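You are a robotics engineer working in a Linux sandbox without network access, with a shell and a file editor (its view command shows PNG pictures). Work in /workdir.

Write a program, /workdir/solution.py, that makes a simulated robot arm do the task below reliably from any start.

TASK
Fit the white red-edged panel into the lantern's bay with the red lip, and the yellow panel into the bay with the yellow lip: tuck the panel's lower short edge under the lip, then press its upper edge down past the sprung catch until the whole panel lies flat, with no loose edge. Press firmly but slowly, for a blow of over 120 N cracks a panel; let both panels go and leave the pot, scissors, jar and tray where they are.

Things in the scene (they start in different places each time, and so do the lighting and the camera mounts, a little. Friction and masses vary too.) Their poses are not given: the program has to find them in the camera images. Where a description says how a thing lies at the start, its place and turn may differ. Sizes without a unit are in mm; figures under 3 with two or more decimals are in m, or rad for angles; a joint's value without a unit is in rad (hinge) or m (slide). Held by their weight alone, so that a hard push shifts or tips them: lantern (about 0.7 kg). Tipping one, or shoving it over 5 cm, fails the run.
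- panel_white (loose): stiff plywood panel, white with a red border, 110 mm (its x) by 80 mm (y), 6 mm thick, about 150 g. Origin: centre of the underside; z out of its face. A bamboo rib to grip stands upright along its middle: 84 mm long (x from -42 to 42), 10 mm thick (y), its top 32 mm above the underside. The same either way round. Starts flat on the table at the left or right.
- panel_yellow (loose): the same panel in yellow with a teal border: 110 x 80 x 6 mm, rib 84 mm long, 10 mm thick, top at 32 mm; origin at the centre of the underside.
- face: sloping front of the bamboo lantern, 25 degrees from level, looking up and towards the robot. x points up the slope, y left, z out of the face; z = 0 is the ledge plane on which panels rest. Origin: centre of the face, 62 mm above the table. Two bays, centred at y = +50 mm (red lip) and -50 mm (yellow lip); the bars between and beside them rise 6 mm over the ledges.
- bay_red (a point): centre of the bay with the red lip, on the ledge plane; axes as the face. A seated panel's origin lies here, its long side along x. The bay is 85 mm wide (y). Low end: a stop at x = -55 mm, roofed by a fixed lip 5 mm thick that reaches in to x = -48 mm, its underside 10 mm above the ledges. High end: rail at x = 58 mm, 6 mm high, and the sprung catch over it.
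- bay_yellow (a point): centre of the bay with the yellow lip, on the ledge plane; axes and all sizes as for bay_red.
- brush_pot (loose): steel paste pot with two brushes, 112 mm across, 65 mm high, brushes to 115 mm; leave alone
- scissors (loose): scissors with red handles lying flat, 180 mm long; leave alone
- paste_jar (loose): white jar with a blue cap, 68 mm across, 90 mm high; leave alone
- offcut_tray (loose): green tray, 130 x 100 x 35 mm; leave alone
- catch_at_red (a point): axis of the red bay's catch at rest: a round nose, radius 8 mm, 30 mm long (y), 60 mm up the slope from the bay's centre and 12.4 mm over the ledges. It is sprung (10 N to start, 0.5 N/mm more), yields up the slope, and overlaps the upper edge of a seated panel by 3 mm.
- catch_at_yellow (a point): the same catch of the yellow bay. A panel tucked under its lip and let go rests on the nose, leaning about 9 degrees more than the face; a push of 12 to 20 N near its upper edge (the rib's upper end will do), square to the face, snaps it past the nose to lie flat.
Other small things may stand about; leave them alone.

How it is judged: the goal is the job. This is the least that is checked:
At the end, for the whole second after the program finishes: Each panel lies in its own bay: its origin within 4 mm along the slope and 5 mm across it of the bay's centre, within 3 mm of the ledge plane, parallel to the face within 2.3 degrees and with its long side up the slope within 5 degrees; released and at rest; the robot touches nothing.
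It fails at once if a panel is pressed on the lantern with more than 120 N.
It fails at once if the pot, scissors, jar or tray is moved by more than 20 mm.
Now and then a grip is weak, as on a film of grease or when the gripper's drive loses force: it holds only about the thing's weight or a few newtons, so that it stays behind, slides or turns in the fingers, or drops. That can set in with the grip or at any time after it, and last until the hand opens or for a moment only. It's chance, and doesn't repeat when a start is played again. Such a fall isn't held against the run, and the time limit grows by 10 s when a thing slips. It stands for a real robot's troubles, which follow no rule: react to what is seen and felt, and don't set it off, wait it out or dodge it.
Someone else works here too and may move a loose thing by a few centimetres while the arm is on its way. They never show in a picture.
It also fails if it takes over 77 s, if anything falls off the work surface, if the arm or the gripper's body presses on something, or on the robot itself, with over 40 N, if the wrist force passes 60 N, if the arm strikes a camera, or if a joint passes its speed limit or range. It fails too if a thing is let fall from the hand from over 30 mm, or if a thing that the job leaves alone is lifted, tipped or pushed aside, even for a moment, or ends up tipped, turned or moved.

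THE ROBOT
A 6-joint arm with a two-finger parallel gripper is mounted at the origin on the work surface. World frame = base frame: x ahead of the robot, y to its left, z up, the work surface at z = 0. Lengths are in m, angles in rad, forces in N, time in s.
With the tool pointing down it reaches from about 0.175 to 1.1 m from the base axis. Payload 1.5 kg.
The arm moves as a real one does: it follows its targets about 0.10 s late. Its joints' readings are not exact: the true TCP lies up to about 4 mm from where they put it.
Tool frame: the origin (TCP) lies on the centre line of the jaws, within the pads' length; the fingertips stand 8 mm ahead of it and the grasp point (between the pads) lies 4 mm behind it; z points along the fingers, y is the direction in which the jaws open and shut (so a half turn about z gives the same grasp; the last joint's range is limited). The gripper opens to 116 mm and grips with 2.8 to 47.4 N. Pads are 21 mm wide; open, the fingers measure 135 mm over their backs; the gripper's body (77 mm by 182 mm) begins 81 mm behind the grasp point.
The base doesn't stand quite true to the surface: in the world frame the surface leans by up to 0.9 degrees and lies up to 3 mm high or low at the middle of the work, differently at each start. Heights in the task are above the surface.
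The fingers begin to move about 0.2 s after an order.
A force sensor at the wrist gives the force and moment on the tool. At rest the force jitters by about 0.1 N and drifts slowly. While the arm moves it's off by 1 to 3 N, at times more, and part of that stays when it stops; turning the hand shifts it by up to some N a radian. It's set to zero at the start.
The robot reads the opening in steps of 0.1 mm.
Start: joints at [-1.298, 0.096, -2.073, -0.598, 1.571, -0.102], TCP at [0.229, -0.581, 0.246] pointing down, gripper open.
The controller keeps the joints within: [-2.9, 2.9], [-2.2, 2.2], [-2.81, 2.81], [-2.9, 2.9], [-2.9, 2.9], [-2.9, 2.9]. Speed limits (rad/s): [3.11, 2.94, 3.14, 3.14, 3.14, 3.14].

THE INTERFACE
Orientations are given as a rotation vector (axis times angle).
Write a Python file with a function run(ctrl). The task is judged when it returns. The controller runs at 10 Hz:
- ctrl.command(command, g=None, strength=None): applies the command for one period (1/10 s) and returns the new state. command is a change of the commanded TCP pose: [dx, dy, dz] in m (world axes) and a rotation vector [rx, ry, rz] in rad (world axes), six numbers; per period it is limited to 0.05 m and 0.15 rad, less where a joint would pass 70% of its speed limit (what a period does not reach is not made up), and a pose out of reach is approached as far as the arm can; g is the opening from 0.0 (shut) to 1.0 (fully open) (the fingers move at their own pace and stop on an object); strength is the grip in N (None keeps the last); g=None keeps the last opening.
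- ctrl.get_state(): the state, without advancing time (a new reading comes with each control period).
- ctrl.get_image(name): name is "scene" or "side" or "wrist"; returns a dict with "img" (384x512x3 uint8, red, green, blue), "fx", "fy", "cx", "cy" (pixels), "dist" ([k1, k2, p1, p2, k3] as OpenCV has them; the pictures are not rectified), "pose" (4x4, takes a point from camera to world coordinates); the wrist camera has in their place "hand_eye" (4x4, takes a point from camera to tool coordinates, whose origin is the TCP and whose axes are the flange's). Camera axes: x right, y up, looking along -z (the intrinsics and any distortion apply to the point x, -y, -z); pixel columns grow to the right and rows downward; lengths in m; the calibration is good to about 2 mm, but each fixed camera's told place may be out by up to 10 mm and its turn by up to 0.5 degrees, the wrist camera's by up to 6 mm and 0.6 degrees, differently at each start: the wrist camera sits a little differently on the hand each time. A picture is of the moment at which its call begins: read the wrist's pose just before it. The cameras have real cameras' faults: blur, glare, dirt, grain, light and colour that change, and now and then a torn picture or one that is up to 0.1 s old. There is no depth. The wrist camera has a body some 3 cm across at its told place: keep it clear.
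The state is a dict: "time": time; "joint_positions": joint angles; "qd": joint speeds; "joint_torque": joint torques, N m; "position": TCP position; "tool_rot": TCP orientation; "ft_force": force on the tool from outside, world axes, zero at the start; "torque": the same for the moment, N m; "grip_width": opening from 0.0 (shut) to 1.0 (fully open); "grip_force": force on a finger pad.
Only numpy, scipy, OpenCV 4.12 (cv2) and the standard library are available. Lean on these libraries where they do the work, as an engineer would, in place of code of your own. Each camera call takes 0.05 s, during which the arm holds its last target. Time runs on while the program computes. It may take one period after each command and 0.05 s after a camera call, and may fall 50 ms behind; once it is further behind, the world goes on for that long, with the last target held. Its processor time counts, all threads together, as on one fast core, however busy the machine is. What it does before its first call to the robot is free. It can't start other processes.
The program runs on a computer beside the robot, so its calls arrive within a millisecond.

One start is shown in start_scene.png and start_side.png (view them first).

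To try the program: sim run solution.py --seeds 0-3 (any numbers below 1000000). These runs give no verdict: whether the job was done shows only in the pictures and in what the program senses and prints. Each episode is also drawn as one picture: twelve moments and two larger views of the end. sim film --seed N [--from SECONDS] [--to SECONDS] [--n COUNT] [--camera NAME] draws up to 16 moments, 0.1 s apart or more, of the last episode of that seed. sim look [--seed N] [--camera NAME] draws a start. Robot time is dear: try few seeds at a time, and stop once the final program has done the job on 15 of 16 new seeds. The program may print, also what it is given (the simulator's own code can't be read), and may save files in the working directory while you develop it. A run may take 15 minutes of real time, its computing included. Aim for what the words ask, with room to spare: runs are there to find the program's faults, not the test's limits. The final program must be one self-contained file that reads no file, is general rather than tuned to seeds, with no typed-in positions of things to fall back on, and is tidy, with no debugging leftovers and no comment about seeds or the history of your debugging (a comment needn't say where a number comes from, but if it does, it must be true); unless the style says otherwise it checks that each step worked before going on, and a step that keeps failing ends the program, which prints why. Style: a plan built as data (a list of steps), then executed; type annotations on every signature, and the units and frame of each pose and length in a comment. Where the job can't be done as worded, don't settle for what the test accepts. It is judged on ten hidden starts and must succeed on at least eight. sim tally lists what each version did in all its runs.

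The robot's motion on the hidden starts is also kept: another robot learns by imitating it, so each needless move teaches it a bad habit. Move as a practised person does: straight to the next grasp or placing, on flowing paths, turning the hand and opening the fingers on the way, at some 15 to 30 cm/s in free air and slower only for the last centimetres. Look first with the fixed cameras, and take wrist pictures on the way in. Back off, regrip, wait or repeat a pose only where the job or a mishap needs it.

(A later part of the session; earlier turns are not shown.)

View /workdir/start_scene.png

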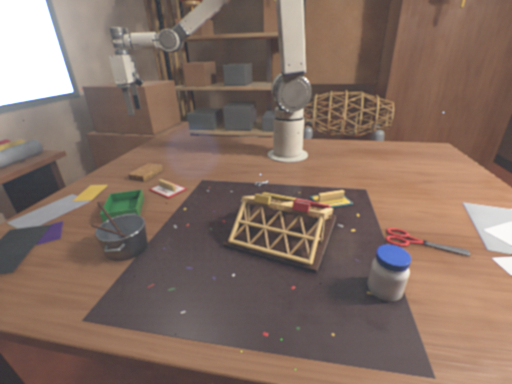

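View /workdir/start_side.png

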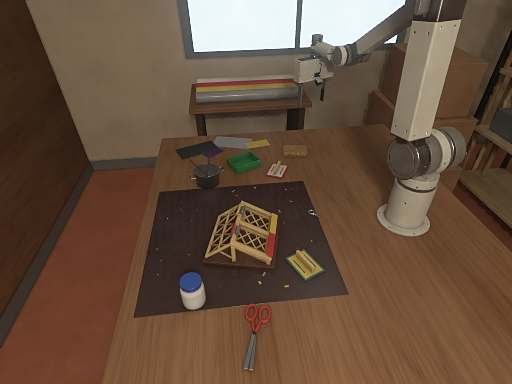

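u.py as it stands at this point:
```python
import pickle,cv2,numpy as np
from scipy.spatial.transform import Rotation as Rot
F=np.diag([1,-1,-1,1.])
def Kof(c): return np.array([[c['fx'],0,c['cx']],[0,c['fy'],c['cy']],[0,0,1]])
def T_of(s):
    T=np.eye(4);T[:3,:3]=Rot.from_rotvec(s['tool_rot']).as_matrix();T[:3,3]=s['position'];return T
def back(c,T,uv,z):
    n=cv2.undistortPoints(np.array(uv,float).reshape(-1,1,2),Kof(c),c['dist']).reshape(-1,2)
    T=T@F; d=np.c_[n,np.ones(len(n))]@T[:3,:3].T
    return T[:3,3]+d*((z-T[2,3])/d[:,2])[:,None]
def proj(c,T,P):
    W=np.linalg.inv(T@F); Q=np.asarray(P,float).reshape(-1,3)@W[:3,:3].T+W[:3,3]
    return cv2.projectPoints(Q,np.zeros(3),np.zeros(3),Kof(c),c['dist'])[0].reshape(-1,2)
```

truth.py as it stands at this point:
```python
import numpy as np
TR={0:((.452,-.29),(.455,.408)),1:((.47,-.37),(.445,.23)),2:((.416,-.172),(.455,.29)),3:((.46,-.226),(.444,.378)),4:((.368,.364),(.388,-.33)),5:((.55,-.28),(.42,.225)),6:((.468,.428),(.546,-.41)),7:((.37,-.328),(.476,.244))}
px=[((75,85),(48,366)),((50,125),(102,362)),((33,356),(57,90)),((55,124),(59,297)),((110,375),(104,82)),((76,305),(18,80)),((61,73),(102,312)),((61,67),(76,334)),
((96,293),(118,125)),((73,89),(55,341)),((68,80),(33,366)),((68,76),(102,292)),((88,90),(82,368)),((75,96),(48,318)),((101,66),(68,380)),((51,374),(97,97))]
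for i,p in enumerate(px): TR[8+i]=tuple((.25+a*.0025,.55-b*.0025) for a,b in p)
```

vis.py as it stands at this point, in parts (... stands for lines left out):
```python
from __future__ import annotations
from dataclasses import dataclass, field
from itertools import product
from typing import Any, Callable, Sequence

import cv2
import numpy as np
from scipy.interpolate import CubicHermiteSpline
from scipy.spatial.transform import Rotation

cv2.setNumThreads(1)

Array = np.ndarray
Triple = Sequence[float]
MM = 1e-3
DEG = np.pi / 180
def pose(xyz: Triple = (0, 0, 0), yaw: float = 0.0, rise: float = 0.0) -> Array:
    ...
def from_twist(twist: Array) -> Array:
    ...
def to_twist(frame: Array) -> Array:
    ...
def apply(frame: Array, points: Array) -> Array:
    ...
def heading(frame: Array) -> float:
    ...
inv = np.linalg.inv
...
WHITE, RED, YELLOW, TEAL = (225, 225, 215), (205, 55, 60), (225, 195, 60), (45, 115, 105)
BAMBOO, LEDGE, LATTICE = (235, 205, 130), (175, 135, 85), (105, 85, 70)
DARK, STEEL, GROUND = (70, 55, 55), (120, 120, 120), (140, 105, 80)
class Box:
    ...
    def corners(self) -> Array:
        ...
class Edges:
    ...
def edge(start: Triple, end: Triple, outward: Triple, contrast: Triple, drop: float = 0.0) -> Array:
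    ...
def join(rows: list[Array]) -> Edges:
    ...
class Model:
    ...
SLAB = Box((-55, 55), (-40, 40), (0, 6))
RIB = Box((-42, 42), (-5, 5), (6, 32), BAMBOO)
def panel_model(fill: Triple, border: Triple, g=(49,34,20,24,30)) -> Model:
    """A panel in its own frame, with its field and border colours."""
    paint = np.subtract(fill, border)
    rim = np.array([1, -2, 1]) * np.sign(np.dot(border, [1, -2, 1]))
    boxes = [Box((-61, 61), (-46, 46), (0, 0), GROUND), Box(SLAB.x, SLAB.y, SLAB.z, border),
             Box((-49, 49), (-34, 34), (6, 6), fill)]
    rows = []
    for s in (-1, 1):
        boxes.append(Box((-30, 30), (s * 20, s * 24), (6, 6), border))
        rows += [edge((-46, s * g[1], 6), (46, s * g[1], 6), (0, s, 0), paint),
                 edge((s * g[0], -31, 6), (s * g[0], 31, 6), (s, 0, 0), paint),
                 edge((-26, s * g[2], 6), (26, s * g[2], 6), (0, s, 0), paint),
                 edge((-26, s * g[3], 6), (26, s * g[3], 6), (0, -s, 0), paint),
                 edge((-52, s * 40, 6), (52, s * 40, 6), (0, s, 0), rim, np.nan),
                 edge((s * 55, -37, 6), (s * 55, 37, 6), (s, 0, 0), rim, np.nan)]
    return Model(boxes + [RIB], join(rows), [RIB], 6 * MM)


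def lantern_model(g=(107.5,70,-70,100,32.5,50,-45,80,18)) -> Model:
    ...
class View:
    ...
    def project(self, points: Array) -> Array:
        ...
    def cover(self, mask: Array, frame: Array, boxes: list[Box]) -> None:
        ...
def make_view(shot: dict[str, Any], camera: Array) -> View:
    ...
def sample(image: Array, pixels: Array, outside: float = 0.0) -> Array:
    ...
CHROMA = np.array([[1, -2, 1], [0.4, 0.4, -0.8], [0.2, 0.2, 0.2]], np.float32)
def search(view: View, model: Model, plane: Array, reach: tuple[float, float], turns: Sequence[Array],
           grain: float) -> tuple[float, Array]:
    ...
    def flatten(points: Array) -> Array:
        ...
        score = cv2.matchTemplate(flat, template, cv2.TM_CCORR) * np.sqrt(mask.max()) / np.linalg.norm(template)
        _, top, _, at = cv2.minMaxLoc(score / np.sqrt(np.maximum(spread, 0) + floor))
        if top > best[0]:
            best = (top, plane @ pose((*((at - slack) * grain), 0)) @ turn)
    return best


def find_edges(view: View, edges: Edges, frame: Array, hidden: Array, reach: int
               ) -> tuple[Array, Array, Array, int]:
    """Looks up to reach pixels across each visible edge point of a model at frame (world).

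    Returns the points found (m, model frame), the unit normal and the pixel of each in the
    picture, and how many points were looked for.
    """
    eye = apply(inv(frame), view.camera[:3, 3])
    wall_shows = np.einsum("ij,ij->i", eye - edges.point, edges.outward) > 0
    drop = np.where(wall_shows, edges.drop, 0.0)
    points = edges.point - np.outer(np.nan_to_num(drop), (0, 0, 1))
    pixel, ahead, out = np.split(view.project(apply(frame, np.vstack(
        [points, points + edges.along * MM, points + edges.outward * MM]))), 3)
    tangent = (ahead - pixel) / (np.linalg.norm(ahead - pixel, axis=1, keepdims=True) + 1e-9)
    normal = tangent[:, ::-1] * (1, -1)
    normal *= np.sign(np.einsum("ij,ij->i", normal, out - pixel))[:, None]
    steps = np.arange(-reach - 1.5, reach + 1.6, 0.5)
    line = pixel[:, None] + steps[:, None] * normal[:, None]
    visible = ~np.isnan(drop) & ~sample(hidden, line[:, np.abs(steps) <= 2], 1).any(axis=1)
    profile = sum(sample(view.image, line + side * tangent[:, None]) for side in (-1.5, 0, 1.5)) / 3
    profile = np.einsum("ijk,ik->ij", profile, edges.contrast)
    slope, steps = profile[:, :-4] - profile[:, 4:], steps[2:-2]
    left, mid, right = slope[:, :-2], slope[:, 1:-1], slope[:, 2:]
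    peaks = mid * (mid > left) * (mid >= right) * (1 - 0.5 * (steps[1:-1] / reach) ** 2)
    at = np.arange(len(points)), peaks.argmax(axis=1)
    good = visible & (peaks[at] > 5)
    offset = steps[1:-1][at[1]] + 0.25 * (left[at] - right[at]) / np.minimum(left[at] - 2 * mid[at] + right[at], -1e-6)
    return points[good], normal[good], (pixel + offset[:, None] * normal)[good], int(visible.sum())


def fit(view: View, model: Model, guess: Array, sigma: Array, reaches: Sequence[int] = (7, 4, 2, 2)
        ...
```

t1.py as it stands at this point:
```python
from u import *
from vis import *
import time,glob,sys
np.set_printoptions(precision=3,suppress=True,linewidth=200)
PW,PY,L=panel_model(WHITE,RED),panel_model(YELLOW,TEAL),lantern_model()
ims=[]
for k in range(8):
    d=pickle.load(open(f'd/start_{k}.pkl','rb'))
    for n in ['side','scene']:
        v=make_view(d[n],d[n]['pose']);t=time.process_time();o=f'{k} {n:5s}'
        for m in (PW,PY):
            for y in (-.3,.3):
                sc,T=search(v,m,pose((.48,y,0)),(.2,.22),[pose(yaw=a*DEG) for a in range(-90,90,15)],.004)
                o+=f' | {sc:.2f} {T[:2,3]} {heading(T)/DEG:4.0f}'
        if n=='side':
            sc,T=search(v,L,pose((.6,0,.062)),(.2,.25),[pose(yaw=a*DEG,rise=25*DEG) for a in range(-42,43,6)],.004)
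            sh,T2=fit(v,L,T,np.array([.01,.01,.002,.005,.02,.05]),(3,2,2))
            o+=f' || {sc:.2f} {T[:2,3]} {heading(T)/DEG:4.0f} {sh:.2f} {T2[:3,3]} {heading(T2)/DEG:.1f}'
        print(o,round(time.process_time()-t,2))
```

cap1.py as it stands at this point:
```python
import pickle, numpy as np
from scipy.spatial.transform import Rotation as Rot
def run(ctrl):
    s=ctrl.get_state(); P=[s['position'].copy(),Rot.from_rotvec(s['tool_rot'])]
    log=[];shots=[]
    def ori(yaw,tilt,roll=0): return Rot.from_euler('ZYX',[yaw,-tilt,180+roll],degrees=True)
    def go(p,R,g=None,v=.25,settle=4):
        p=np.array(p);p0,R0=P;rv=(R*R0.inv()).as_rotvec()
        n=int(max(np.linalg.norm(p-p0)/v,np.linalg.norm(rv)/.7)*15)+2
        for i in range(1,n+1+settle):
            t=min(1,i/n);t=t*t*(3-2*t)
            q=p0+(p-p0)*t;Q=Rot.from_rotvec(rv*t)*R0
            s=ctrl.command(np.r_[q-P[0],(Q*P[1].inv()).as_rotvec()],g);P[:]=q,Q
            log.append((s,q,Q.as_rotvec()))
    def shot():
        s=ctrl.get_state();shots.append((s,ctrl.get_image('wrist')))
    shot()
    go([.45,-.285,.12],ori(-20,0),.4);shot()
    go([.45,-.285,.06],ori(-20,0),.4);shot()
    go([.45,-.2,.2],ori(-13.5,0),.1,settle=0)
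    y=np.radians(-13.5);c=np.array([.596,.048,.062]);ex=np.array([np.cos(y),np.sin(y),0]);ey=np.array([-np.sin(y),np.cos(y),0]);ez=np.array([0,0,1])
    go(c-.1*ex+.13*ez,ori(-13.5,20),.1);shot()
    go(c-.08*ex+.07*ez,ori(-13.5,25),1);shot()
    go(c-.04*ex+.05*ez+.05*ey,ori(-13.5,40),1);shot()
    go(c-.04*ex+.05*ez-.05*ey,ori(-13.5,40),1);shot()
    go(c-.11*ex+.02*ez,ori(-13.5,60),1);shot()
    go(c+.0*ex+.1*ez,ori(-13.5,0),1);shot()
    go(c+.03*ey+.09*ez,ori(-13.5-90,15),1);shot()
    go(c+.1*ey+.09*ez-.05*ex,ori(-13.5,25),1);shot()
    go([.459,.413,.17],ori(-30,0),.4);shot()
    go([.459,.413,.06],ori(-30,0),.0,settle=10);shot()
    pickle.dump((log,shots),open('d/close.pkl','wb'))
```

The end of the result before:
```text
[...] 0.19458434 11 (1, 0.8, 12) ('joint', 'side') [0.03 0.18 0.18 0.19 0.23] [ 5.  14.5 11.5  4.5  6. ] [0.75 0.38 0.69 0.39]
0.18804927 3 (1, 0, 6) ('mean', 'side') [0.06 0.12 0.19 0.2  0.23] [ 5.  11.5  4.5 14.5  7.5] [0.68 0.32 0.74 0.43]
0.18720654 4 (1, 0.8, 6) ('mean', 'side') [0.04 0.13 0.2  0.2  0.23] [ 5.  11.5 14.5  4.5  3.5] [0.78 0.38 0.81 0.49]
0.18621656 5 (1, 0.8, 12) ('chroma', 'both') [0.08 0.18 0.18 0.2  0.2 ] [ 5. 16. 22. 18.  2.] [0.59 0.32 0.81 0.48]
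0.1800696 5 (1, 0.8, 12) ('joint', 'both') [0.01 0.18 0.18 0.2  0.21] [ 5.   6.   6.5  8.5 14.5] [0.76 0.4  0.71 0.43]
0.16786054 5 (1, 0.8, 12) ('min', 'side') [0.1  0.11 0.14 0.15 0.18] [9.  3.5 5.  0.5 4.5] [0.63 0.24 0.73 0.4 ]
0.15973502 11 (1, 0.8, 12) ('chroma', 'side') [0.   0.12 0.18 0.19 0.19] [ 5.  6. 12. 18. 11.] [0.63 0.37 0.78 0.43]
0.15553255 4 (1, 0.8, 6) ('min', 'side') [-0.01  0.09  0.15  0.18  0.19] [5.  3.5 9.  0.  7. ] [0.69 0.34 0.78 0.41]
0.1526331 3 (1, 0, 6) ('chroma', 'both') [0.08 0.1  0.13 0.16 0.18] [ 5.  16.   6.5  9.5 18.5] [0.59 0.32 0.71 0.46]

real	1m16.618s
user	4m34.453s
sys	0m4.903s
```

```bash
cd /workdir; python - <<'E'
s=open('vis.py').read()
a=s.index('CHROMA = ');b=s.index('def find_edges')
s=s[:a]+'''CHANNELS = np.array([[0.5, -1, 0.5], [0.5, 0.5, -1], [0.3, 0.3, 0.3]], np.float32)  # redness, yellowness, light


def match(view: View, model: Model, plane: Array, slack: Array, turns: Sequence[Array], grain: float) -> Array:
    """Correlation (turn x row x column) of a model with the picture, rectified on to a plane.

    plane: world pose at the middle of the map; slack: map cells to each side along its x and y;
    turns: poses of the model in that frame; grain: m per cell.
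    """
    level = plane @ pose((0, 0, model.level))
    eye = apply(inv(level), view.camera[:3, 3])  # m, in the rectifying plane's frame
    corners = np.array([[apply(turn, box.corners()) for box in model.boxes] for turn in turns]) - (0, 0, model.level)
    outlines = (eye[:2] + (corners[..., :2] - eye[:2]) * eye[2] / (eye[2] - corners[..., 2:])) / grain
    half = np.ceil(np.abs(outlines).max(axis=(0, 1, 2))).astype(int)
    to_camera = (inv(view.camera) @ level)[:3]
    homography = np.c_[to_camera[:, :2] * grain, to_camera @ (*(-(half + slack) * grain), 0, 1)]
    pixels, _ = cv2.initUndistortRectifyMap(view.matrix, view.distortion, inv(homography), np.eye(3),
                                            tuple(2 * (half + slack) + 1), cv2.CV_32FC2)
    scores = np.zeros((len(turns), *(2 * slack[::-1] + 1)), np.float32)
    seen = sample(view.hidden, pixels, 1) == 0
    if not seen.any():
        return scores
    flat = sample(view.image, pixels)
    flat[~seen] = flat[seen].mean(axis=0)
    noise = (0.03 * flat.mean()) ** 2
    channels = cv2.split(cv2.transform(flat, CHANNELS))
    for score, shapes in zip(scores, outlines):
        canvas = np.full((*(4 * (2 * half[::-1] + 1)), 4), (*GROUND, 0), np.uint8)
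        for box, shape in zip(model.boxes, shapes):
            hull = cv2.convexHull((4 * (shape + half + 0.5)).astype(np.int32))
            cv2.fillConvexPoly(canvas, hull, (*box.colour, 0 if box in model.screens else 255))
        canvas = cv2.resize(canvas, None, fx=0.25, fy=0.25, interpolation=cv2.INTER_AREA).astype(np.float32)
        weight = np.float32(canvas[..., 3] > 150)
        weight /= weight.sum()
        wanted = cv2.split(cv2.GaussianBlur(cv2.transform(canvas[..., :3], CHANNELS), (0, 0), 0.8))
        for have, want in zip(channels, wanted):
            want = want - np.sum(want * weight)
            mean, square, cross = (cv2.matchTemplate(a, b, cv2.TM_CCORR) for a, b in (
                (have, weight), (have ** 2, weight), (have, want * weight)))
            score += cross / np.sqrt((np.abs(square - mean ** 2) + noise) * np.sum(want ** 2 * weight)) / 3
    return scores


def search(views: Sequence[View], model: Model, plane: Array, reach: tuple[float, float],
           turns: Sequence[Array], grain: float) -> tuple[float, Array]:
    """Best match (score up to 1, world pose) within +-reach (m) of a plane's origin (world).

    The first view fixes the place; a second, which may disagree by a few cm, supports it.
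    """
    slack = np.ceil(np.array(reach) / grain).astype(int)
    scores, *others = (match(view, model, plane, slack, turns, grain) for view in views)
    for other in others:
        scores = 0.6 * scores + 0.4 * maximum_filter(other, (1, round(0.035 / grain), round(0.06 / grain)))
    turn, row, column = np.unravel_index(scores.argmax(), scores.shape)
    return float(scores.max()), plane @ pose((*(((column, row) - slack) * grain), 0)) @ turns[turn]


'''+s[b:]
s=s.replace('from scipy.spatial','from scipy.ndimage import maximum_filter\nfrom scipy.spatial').replace('Box((-61, 61), (-46, 46)','Box((-64, 64), (-49, 49)')
open('vis.py','w').write(s)
E
cat > t1.py <<'E'
from u import *
from vis import *
from truth import TR
import time
np.set_printoptions(precision=3,suppress=True,linewidth=200)
PM=panel_model(WHITE,RED),panel_model(YELLOW,TEAL);L=lantern_model()
for k in range(24):
    d=pickle.load(open(f'd/start_{k}.pkl','rb'));V=[make_view(d[n],d[n]['pose']) for n in ('side','scene')];t=time.process_time()
    sc,T=search(V[:1],L,pose((.6,0,.062)),(.2,.25),[pose(yaw=a*DEG,rise=25*DEG) for a in range(-40,41,8)],.005)
    sh,T=fit(V[0],L,T,np.array([.01,.01,.002,.005,.02,.05]),(3,2,2))
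    o=f'{k} {sc:.2f} {sh:.2f} {T[:3,3]} {heading(T)/DEG:.0f}'
    for v in V: v.cover(v.hidden,T,[Box((-70,70),(-107,107),(-30,10))])
    for mi,m in enumerate(PM):
        r=sorted([search(V,m,pose((.45,y,0)),(.2,.23),[pose(yaw=a*DEG) for a in range(-90,90,15)],.004) for y in (-.28,.28)],key=lambda r:-r[0])
        o+=f' | {r[0][0]:.2f} {r[1][0]:.2f} err {np.linalg.norm(r[0][1][:2,3]-TR[k][mi])*1e3:.0f}'
    print(o,round(time.process_time()-t,2))
E
export OMP_NUM_THREADS=1 OPENBLAS_NUM_THREADS=1; python t1.py
cat > ba.py <<'E'
from u import *
from vis import *
from scipy.optimize import least_squares
import time
np.set_printoptions(precision=2,suppress=True,linewidth=200)
log,shots=pickle.load(open('d/close.pkl','rb'));T,HE=pickle.load(open('d/fit.pkl','rb'))
def view(k):
    s,c=shots[k];v=make_view(c,T_of(s)@HE@c['hand_eye']);w=s['grip_width']*58
    v.cover(v.hidden,T_of(s),[Box((-12,12),(a*w,a*(w+11)),(-90,9)) for a in (1,-1)]+[Box((-38,38),(-91,91),(-100,-85))]);return v
def report(model,rows,items):
    E=model.edges;key=np.cumsum(np.r_[0,np.linalg.norm(np.diff(E.point,axis=0),axis=1)>.0056]);out=[];ims=[]
    for v,P in items:
        h=v.hidden.copy();v.cover(h,P,model.screens);r=[]
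        im=cv2.resize(v.image[...,::-1].astype(np.uint8),None,fx=2,fy=2);im[cv2.resize(h,None,fx=2,fy=2)>0]//=2
        for j in range(key.max()+1):
            m=key==j;e=Edges(*[getattr(E,n)[m] for n in ('point','along','outward','contrast','drop')])
            p,n,px,c=find_edges(v,e,P,h,3)
            if len(p)<3: r.append(np.nan);continue
            a=v.project(apply(P,p));b=v.project(apply(P,p+e.outward[0]*MM))
            r.append(np.median(((px-a)*n).sum(1)/((b-a)*n).sum(1)))
            for q in px: cv2.circle(im,tuple((q*2+.5).round().astype(int)),1,(255,0,0),-1)
        out.append(r);ims.append(im)
    out=np.array(out)
    for j in range(key.max()+1): print(E.point[key==j].mean(0)*1e3,E.outward[key==j][0],out[:,j],np.nanmedian(out[:,j]).round(2))
    return ims
L=lantern_model();it=[]
for k in range(3,11):
    v=view(k);t=time.process_time();sh,P=fit(v,L,T,np.array([.01]*3+[.05]*3));it.append((v,P))
    print(k,round(sh,2),to_twist(inv(T)@P)*1e3,np.degrees(np.arcsin(P[2,:2])),round(time.process_time()-t,3))
a=report(L,0,it)
for ks,m,p in (((1,2),panel_model(WHITE,RED),(.45,-.285,0)),((11,12),panel_model(YELLOW,TEAL),(.46,.41,0))):
  it=[]
  for k in ks:
    v=view(k);t=time.process_time();sc,P=search([v],m,pose(p),(.07,.07),[pose(yaw=a*DEG) for a in range(-90,90,15)],.003);t1=time.process_time()
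    sh,P=fit(v,m,P,np.array([.01]*3+[.02,.02,.2]));it.append((v,P));print(k,sc,sh,P[:3,3]*1e3,heading(P)/DEG,P[2,:2]/DEG,t1-t,time.process_time()-t1)
  a+=report(m,0,it)
cv2.imwrite('d/z.png',np.vstack([np.hstack([a[1],a[3]]),np.hstack([a[-3],a[-1]])]))
E
python -W ignore ba.py
```

View /workdir/d/z.png

```text
0 0.76 0.90 [0.6   0.035 0.062] -14 | 0.75 0.44 err 3 | 0.78 0.59 err 7 0.67
1 0.75 0.90 [0.612 0.008 0.061] 3 | 0.80 0.43 err 2 | 0.86 0.41 err 4 0.62
2 0.77 0.91 [ 0.576 -0.005  0.063] -17 | 0.66 0.32 err 2 | 0.80 0.40 err 13 0.61
3 0.75 0.87 [0.61  0.046 0.062] 15 | 0.79 0.32 err 10 | 0.78 0.41 err 6 0.65
4 0.59 0.95 [0.591 0.144 0.063] -7 | 0.76 0.31 err 2 | 0.78 0.45 err 10 0.9
5 0.79 0.97 [ 0.601 -0.073  0.062] -14 | 0.51 0.32 err 16 | 0.86 0.39 err 2 0.71
6 0.70 0.83 [0.541 0.051 0.063] -5 | 0.65 0.21 err 2 | 0.72 0.44 err 6 0.71
7 0.62 0.92 [0.646 0.104 0.063] -9 | 0.75 0.30 err 9 | 0.77 0.45 err 11 0.7
8 0.70 0.85 [0.586 0.106 0.062] 10 | 0.66 0.34 err 4 | 0.77 0.41 err 7 0.78
9 0.76 0.80 [0.603 0.029 0.061] 10 | 0.66 0.28 err 7 | 0.75 0.37 err 9 0.77
10 0.78 0.89 [ 0.622 -0.034  0.064] -13 | 0.71 0.41 err 5 | 0.80 0.44 err 6 0.83
11 0.60 0.88 [0.58  0.094 0.063] -16 | 0.77 0.37 err 2 | 0.80 0.44 err 4 0.82
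12 0.77 0.99 [0.502 0.077 0.061] -11 | 0.75 0.39 err 13 | 0.75 0.44 err 1 0.72
13 0.79 0.98 [0.566 0.043 0.061] -8 | 0.79 0.36 err 8 | 0.85 0.46 err 11 0.59
14 0.71 0.79 [ 0.588 -0.025  0.061] 11 | 0.75 0.28 err 4 | 0.78 0.45 err 10 0.65
15 0.81 0.94 [0.572 0.128 0.061] -16 | 0.85 0.24 err 3 | 0.83 0.44 err 7 0.61
16 0.75 0.97 [0.646 0.013 0.06 ] -5 | 0.61 0.29 err 2 | 0.87 0.34 err 2 0.57
17 0.74 0.79 [ 0.658 -0.041  0.062] -4 | 0.75 0.30 err 4 | 0.83 0.41 err 6 0.57
18 0.64 0.73 [ 0.508 -0.073  0.061] -14 | 0.71 0.25 err 6 | 0.78 0.45 err 15 0.63
19 0.71 0.96 [0.518 0.128 0.061] -15 | 0.74 0.27 err 4 | 0.87 0.48 err 5 0.67
20 0.73 0.93 [0.519 0.051 0.062] 0 | 0.78 0.26 err 4 | 0.88 0.50 err 10 0.6
21 0.77 0.94 [ 0.498 -0.056  0.061] -14 | 0.71 0.21 err 6 | 0.69 0.38 err 7 0.75
22 0.62 0.85 [ 0.491 -0.11   0.063] 4 | 0.68 0.30 err 5 | 0.84 0.38 err 8 0.72
23 0.76 0.92 [ 0.587 -0.082  0.063] -13 | 0.80 0.30 err 8 | 0.80 0.40 err 4 0.69
3 0.73 [-0.04  0.41 -0.41 -3.02  8.79  0.34] [25.29  0.53] 0.023
4 0.8 [ 0.48  0.68 -0.37  0.18 16.75 -1.64] [24.83  0.74] 0.019
5 0.94 [ 1.29  1.2  -0.75  5.94  3.56 -0.61] [25.58  1.02] 0.022
6 0.99 [ 1.73  0.65 -1.52 -5.31 10.25 -1.08] [25.2   0.45] 0.021
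7 0.87 [ 0.89  0.81 -0.94  1.8  -4.9  -0.17] [26.07  0.79] 0.019
8 0.8 [-1.12  0.45 -0.08 -4.21 11.95  2.84] [25.11  0.41] 0.022
9 0.76 [-0.38 -0.05 -0.33  3.53 14.61 -2.09] [24.95  0.93] 0.024
10 0.89 [ -0.68  -0.06  -1.9  -37.24  10.58  -2.95] [25.18 -1.16] 0.022
[ 11.5 107.5   6. ] [0. 1. 0.] [-0.   -0.15  0.02  0.   -0.15 -0.03   nan   nan] -0.02
[70.  92.5  6. ] [1. 0. 0.] [ 1.15  0.46 -0.05 -0.05  0.32   nan   nan   nan] 0.32
[70. 12.  6.] [1. 0. 0.] [1.15 0.71 0.05 0.02 0.08  nan  nan  nan] 0.08
[-70.  50.  15.] [-1.  0.  0.] [ 0.01  0.09   nan   nan   nan  0.5  -0.03   nan] 0.05
[-48.  50.  15.] [1. 0. 0.] [ 1.17  0.02   nan   nan -0.25  1.69  0.82  0.21] 0.52
[6.  7.5 6. ] [0. 1. 0.] [nan nan nan  0. nan nan nan nan] 0.0
[ 6.  92.5  6. ] [ 0. -1.  0.] [nan nan nan nan nan nan nan  0.] 0.0
[58. 18.  6.] [-1.  0.  0.] [ 0.2    nan   nan   nan   nan -0.06  0.02 -0.01] 0.01
[58. 82.  6.] [-1.  0.  0.] [ 0.14   nan   nan   nan   nan  1.24 -0.01  0.52] 0.33
[  11.5 -107.5    6. ] [ 0. -1.  0.] [-0.01 -0.03   nan -0.01 -0.01  0.03 -0.01   nan] -0.01
[ 70.  -92.5   6. ] [1. 0. 0.] [ 0.97  0.6  -0.08 -0.19  0.04   nan   nan   nan] 0.04
[ 70. -12.   6.] [1. 0. 0.] [1.17 0.77 0.02 0.21 0.37  nan  nan  nan] 0.37
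[-70. -50.  15.] [-1.  0.  0.] [ 0.02  0.07   nan   nan   nan -0.12 -0.03   nan] -0.0
[-48. -50.  15.] [1. 0. 0.] [-1.46 -1.45   nan   nan -0.01 -1.49 -1.13 -0.82] -1.29
[ 6.  -7.5  6. ] [ 0. -1.  0.] [-0.   -0.08 -0.     nan -0.05 -0.05 -0.02 -0.  ] -0.02
[  6.  -92.5   6. ] [0. 1. 0.] [nan nan nan nan nan nan nan nan] nan
[ 58. -18.   6.] [-1.  0.  0.] [ 0.03   nan   nan   nan   nan -0.   -0.02 -0.1 ] -0.01
[ 58. -82.   6.] [-1.  0.  0.] [-0.05   nan   nan   nan   nan -1.5  -0.08   nan] -0.08
[-59.   0.  15.] [ 0. -1.  0.] [0.33 0.3   nan  nan 0.25 0.32 0.41  nan] 0.32
[-59. 100.  15.] [0. 1. 0.] [-0.89   nan   nan   nan -0.81 -1.79 -1.13   nan] -1.01
1 0.5710063576698303 1.0 [ 455.89 -322.1    -1.44] -24.380352523875253 [-0.01  0.01] 0.14749476400000017 0.01499333699999994
2 0.5139328837394714 0.9935897435897436 [ 455.96 -321.93   -2.64] -24.342083095942677 [0.01 0.15] 0.126748026 0.021211189000000186
[  0. -34.   6.] [ 0. -1.  0.] [-0.26 -0.15] -0.2
[-49.  -0.   6.] [-1.  0.  0.] [-0.22 -0.12] -0.17
[  0. -20.   6.] [ 0. -1.  0.] [0.06 0.11] 0.08
[  0. -24.   6.] [0. 1. 0.] [-0.14 -0.21] -0.17
[  0. -40.   6.] [ 0. -1.  0.] [ 0.14 -0.  ] 0.07
[-55.   0.   6.] [-1.  0.  0.] [0.07 0.03] 0.05
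[ 0. 34.  6.] [0. 1. 0.] [0.06 0.09] 0.07
[49. -0.  6.] [1. 0. 0.] [-0.01 -0.01] -0.01
[ 0. 20.  6.] [0. 1. 0.] [-0.04 -0.05] -0.04
[ 0. 24.  6.] [ 0. -1.  0.] [0.7  0.58] 0.64
[ 0. 40.  6.] [0. 1. 0.] [nan nan] nan
[55.  0.  6.] [1. 0. 0.] [nan nan] nan
11 0.7280465364456177 0.9936708860759493 [451.3  403.06   3.99] -40.85934291016418 [-0.16  0.25] 0.16807351299999995 0.025343671999999984
12 0.5163140892982483 0.9444444444444444 [451.71 403.32   3.86] -40.69812953300756 [0.06 0.19] 0.18021119899999993 0.023531681000000138
[  0. -34.   6.] [ 0. -1.  0.] [-0.07 -0.09] -0.08
[-49.  -0.   6.] [-1.  0.  0.] [0.19  nan] 0.19
[  0. -20.   6.] [ 0. -1.  0.] [0.22 0.28] 0.25
[  0. -24.   6.] [0. 1. 0.] [-0.32 -0.13] -0.22
[  0. -40.   6.] [ 0. -1.  0.] [-0.16 -0.09] -0.13
[-55.   0.   6.] [-1.  0.  0.] [-0.5  nan] -0.5
[ 0. 34.  6.] [0. 1. 0.] [0.25 0.24] 0.24
[49. -0.  6.] [1. 0. 0.] [0.05 0.  ] 0.02
[ 0. 20.  6.] [0. 1. 0.] [-0.16 -0.04] -0.1
[ 0. 24.  6.] [ 0. -1.  0.] [0.33 0.32] 0.32
[ 0. 40.  6.] [0. 1. 0.] [nan nan] nan
[55.  0.  6.] [1. 0. 0.] [nan nan] nan
```

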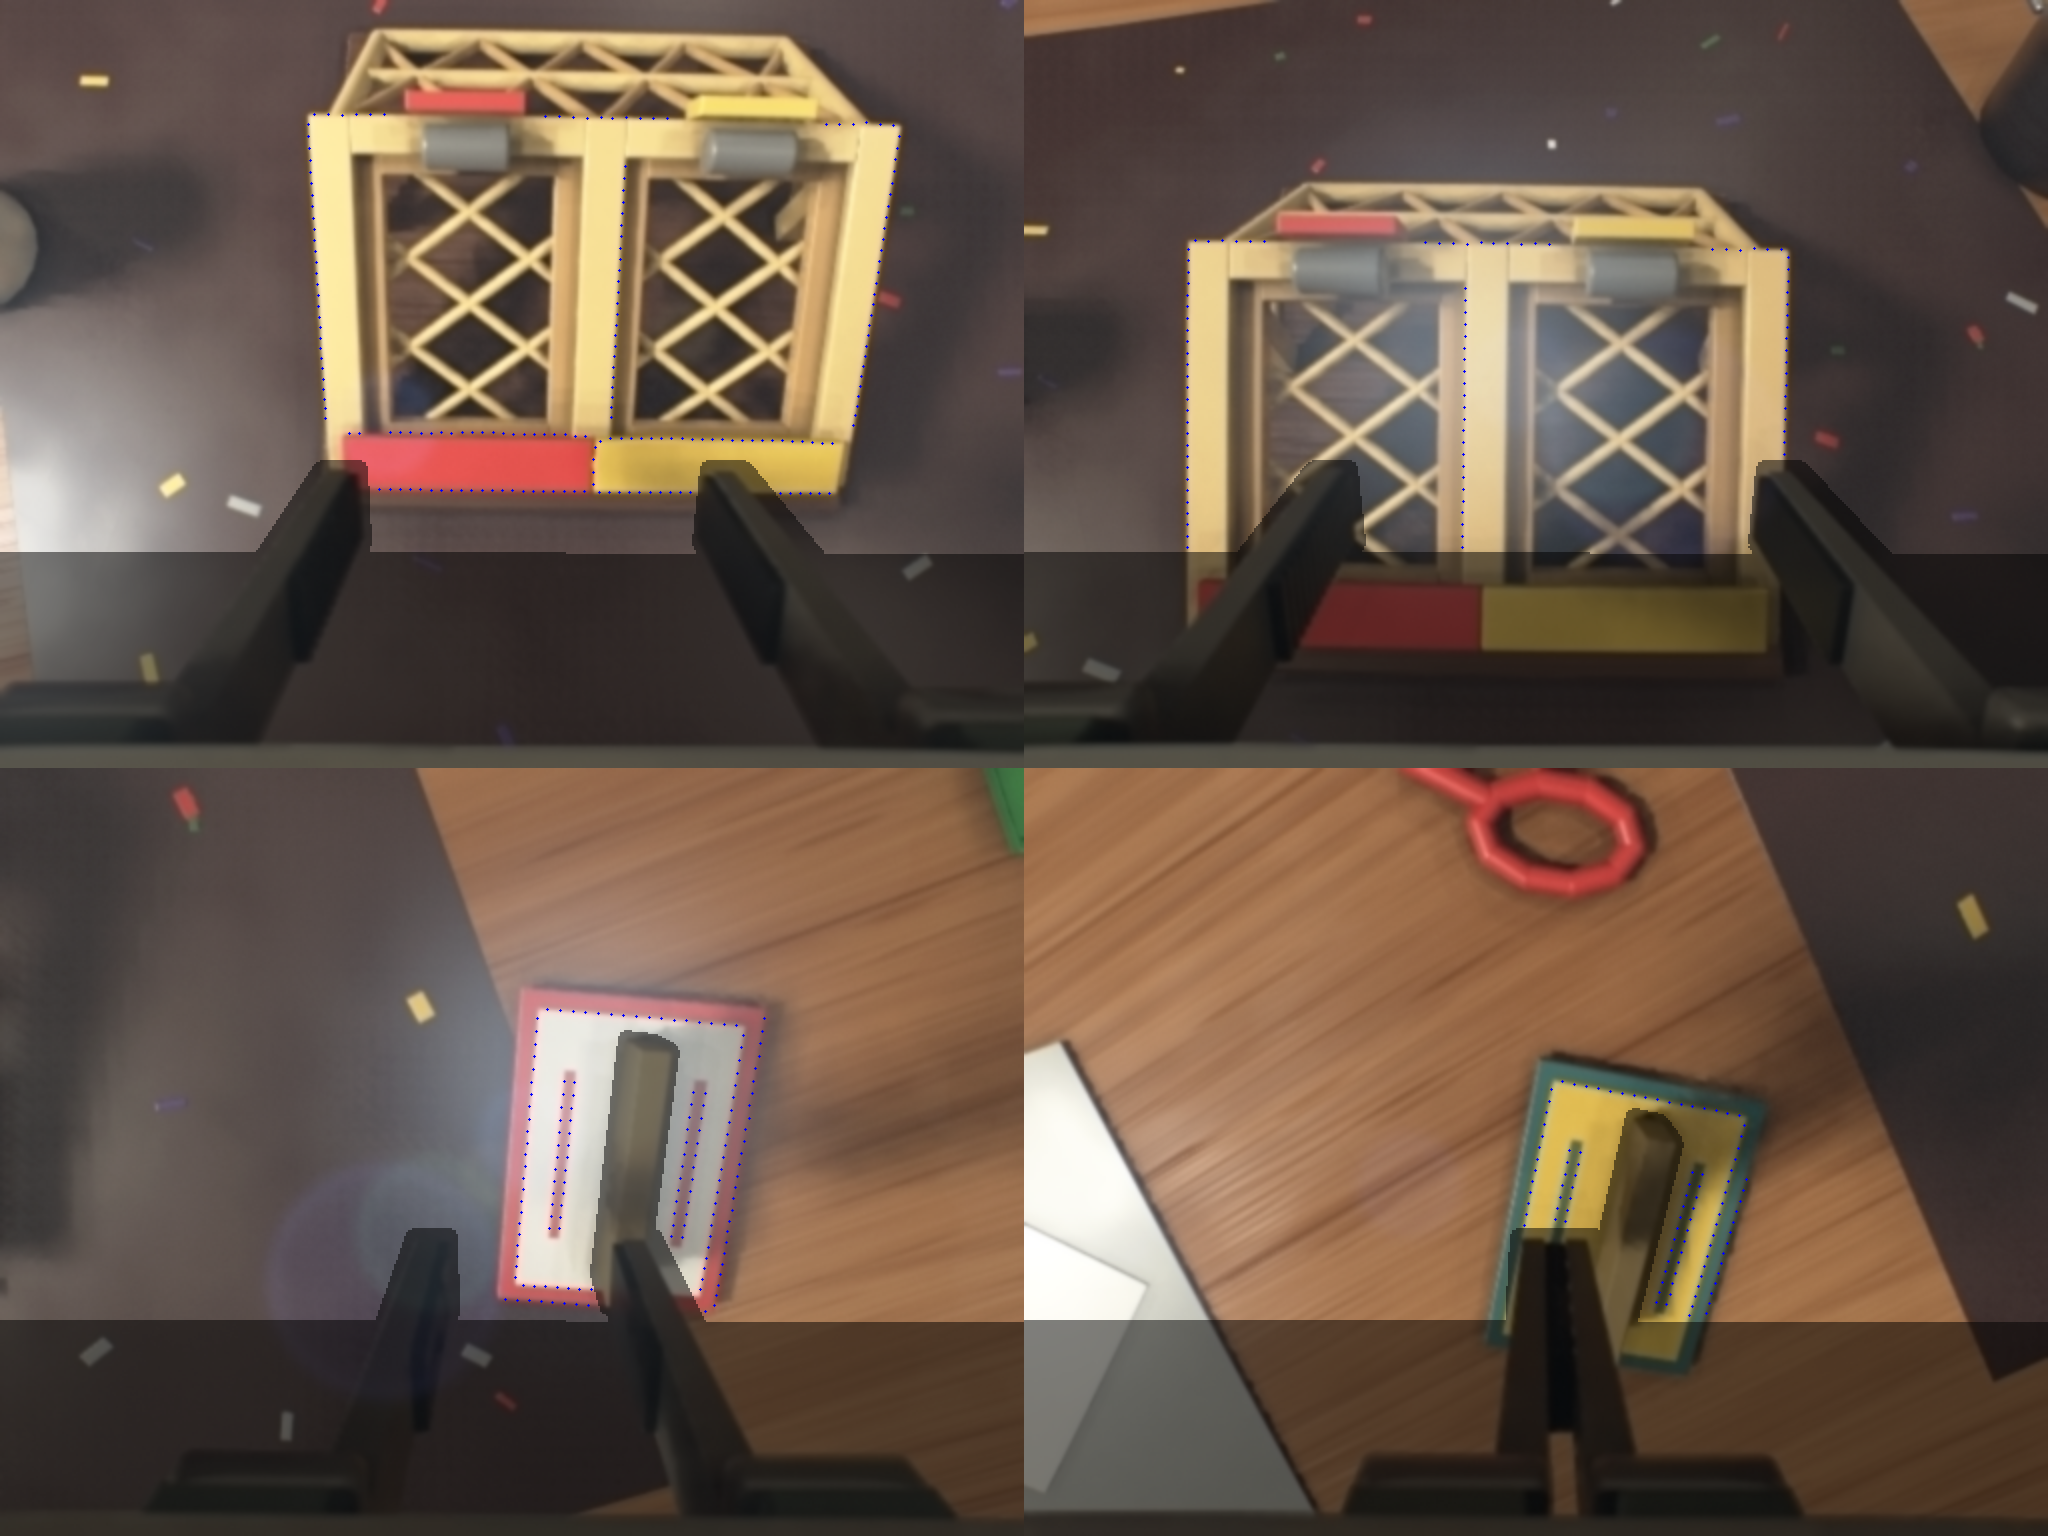

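```bash
cd /workdir; export OMP_NUM_THREADS=1 OPENBLAS_NUM_THREADS=1; cat > fg.py <<'E'
from u import *
from vis import *
exec(open('ba.py').read().split('L=lantern_model()')[0].split('import time')[1])
def fm():
    rows=[];dark=(-1,-.7,-.4)
    for s in (1,-1):
        def e(a,b,o):
            r=edge(np.multiply(a,3),np.multiply(b,3),o,dark);r[:,:3]/=3;return r
        rows+=[e((8,s*58,8),(-8,s*58,8),(0,-s,0)),e((-10.5,s*58,5),(-10.5,s*58,-30),(0,-s,0)),
          e((11,s*62,8),(11,s*66,8),(1,0,0)),e((11,s*67.5,5),(11,s*67.5,-20),(0,s,0)),e((11,s*67.5,-30),(11,s*67.5,-50),(0,s,0))]
    return Model([],join(rows),[],0)
M=fm();it=[]
for k in range(24):
    c=pickle.load(open(f'd/start_{k}.pkl','rb'))['wrist'];v=make_view(c,c['hand_eye'])
    sh,P=fit(v,M,np.eye(4),np.array([.005]*3+[.006]*3),(14,8,4,2,2));it.append((v,P))
    print(k,round(sh,2),((inv(P)@c['hand_eye'])[:3,3]-c['hand_eye'][:3,3])*1e3,to_twist(P)*1e3)
a=report(M,0,it[:12])
cv2.imwrite('d/z.png',np.vstack([np.hstack([i[420:740] for i in a[j:j+2]]) for j in (0,2,4,6)]))
E
python -W ignore fg.py
```

View /workdir/d/z.png

```text
0 0.82 [ 4.84 -0.46 -0.04] [-4.85  0.75  0.03 -2.19  0.01  0.92]
1 0.78 [-0.43 -0.04  3.25] [ 0.16 -0.2  -3.38  3.17 -1.7  -3.49]
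2 0.81 [ 3.17 -1.86  2.7 ] [-3.47  1.43 -2.84  5.06 -1.97 -4.94]
3 0.79 [2.47 4.14 1.66] [-2.68 -4.27 -1.76  2.48 -1.23 -3.47]
4 0.82 [-3.93 -0.99 -1.81] [ 3.87  1.19  1.77 -1.33 -0.35  0.49]
5 0.81 [-0.99 -0.12 -3.3 ] [ 0.84 -0.04  3.24  2.69 -0.96 -3.86]
6 0.81 [ 0.35 -1.62  4.99] [-0.5   1.55 -5.06  2.33 -1.02 -3.81]
7 0.77 [0.31 1.41 2.3 ] [-0.54 -1.59 -2.41  2.78 -1.39 -3.51]
8 0.84 [1.6  2.23 1.83] [-1.96 -2.19 -2.01 -1.46 -2.09  2.43]
9 0.89 [ 0.12 -2.28  2.15] [-0.24  2.32 -2.21  0.34 -0.77 -1.15]
10 0.83 [ 3.66  3.83 -1.81] [-3.76 -4.16  1.76  3.82 -0.59 -3.88]
11 0.81 [ 4.96 -1.42 -0.98] [-5.    1.87  0.95 -3.18 -0.17  1.11]
12 0.8 [-1.73  0.9   4.37] [ 1.57 -0.94 -4.45  1.39 -1.   -2.31]
13 0.93 [ 0.36 -2.72  3.32] [-0.52  2.98 -3.42 -2.26 -0.91  1.44]
14 0.85 [ 2.84 -1.18  1.77] [-2.87  0.99 -1.78  2.56 -0.29 -2.89]
15 0.77 [-0.69  5.65  4.49] [ 0.4  -5.87 -4.64  2.79 -1.74 -2.88]
16 0.77 [3.32 1.42 3.9 ] [-3.46 -1.13 -3.98 -1.57 -0.86 -0.24]
17 0.8 [-3.13  1.6   4.57] [ 3.18 -1.14 -4.56 -3.66  0.34  1.83]
18 0.75 [ 3.65 -0.47  4.79] [-3.76  0.56 -4.85 -0.99 -0.64  0.85]
19 0.87 [1.64 3.62 0.79] [-1.59 -3.48 -0.77 -1.4   0.29  1.07]
20 0.76 [-0.12 -0.02  3.02] [-0.15 -0.07 -3.15  2.37 -1.71 -3.7 ]
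21 0.81 [-1.75  0.05  2.24] [ 1.55  0.24 -2.34 -1.7  -1.16 -0.07]
22 0.93 [ 2.22 -0.78 -1.29] [-2.52  0.72  1.15  1.45 -1.77 -2.22]
23 0.75 [ 1.53 -0.12  5.66] [-1.68  0.43 -5.75 -2.23 -0.9   0.66]
[-7.18 58.   -6.03] [ 0. -1.  0.] [-0.05 -0.01 -0.19 -0.05 -0.09 -0.15 -0.11 -0.07  0.01 -0.17 -0.07 -0.09] -0.08
[11.   67.02 -5.39] [1. 0. 0.] [-0.88 -0.97 -0.77 -1.01 -0.76 -0.81 -0.88 -0.78 -0.76 -0.65 -0.92 -0.87] -0.84
[ 11.   67.5 -40. ] [0. 1. 0.] [-0.06  0.1   0.09 -0.03 -0.12 -0.02 -0.09  0.04  0.13 -0.06 -0.03 -0.16] -0.03
[ -7.18 -58.    -6.03] [0. 1. 0.] [-0.02 -0.01  0.02  0.   -0.01  0.01 -0.01 -0.04 -0.01 -0.03 -0.09  0.01] -0.01
[ 11.   -67.02  -5.39] [1. 0. 0.] [-0.49 -0.85 -0.9  -0.99 -0.64 -0.93 -0.76 -0.83 -0.5  -0.43 -0.7  -0.83] -0.79
[ 11.  -67.5 -40. ] [ 0. -1.  0.] [ 0.58  0.21  0.09  0.25  0.17  0.14  0.29  0.25  0.47  0.35 -0.27  0.31] 0.25
```

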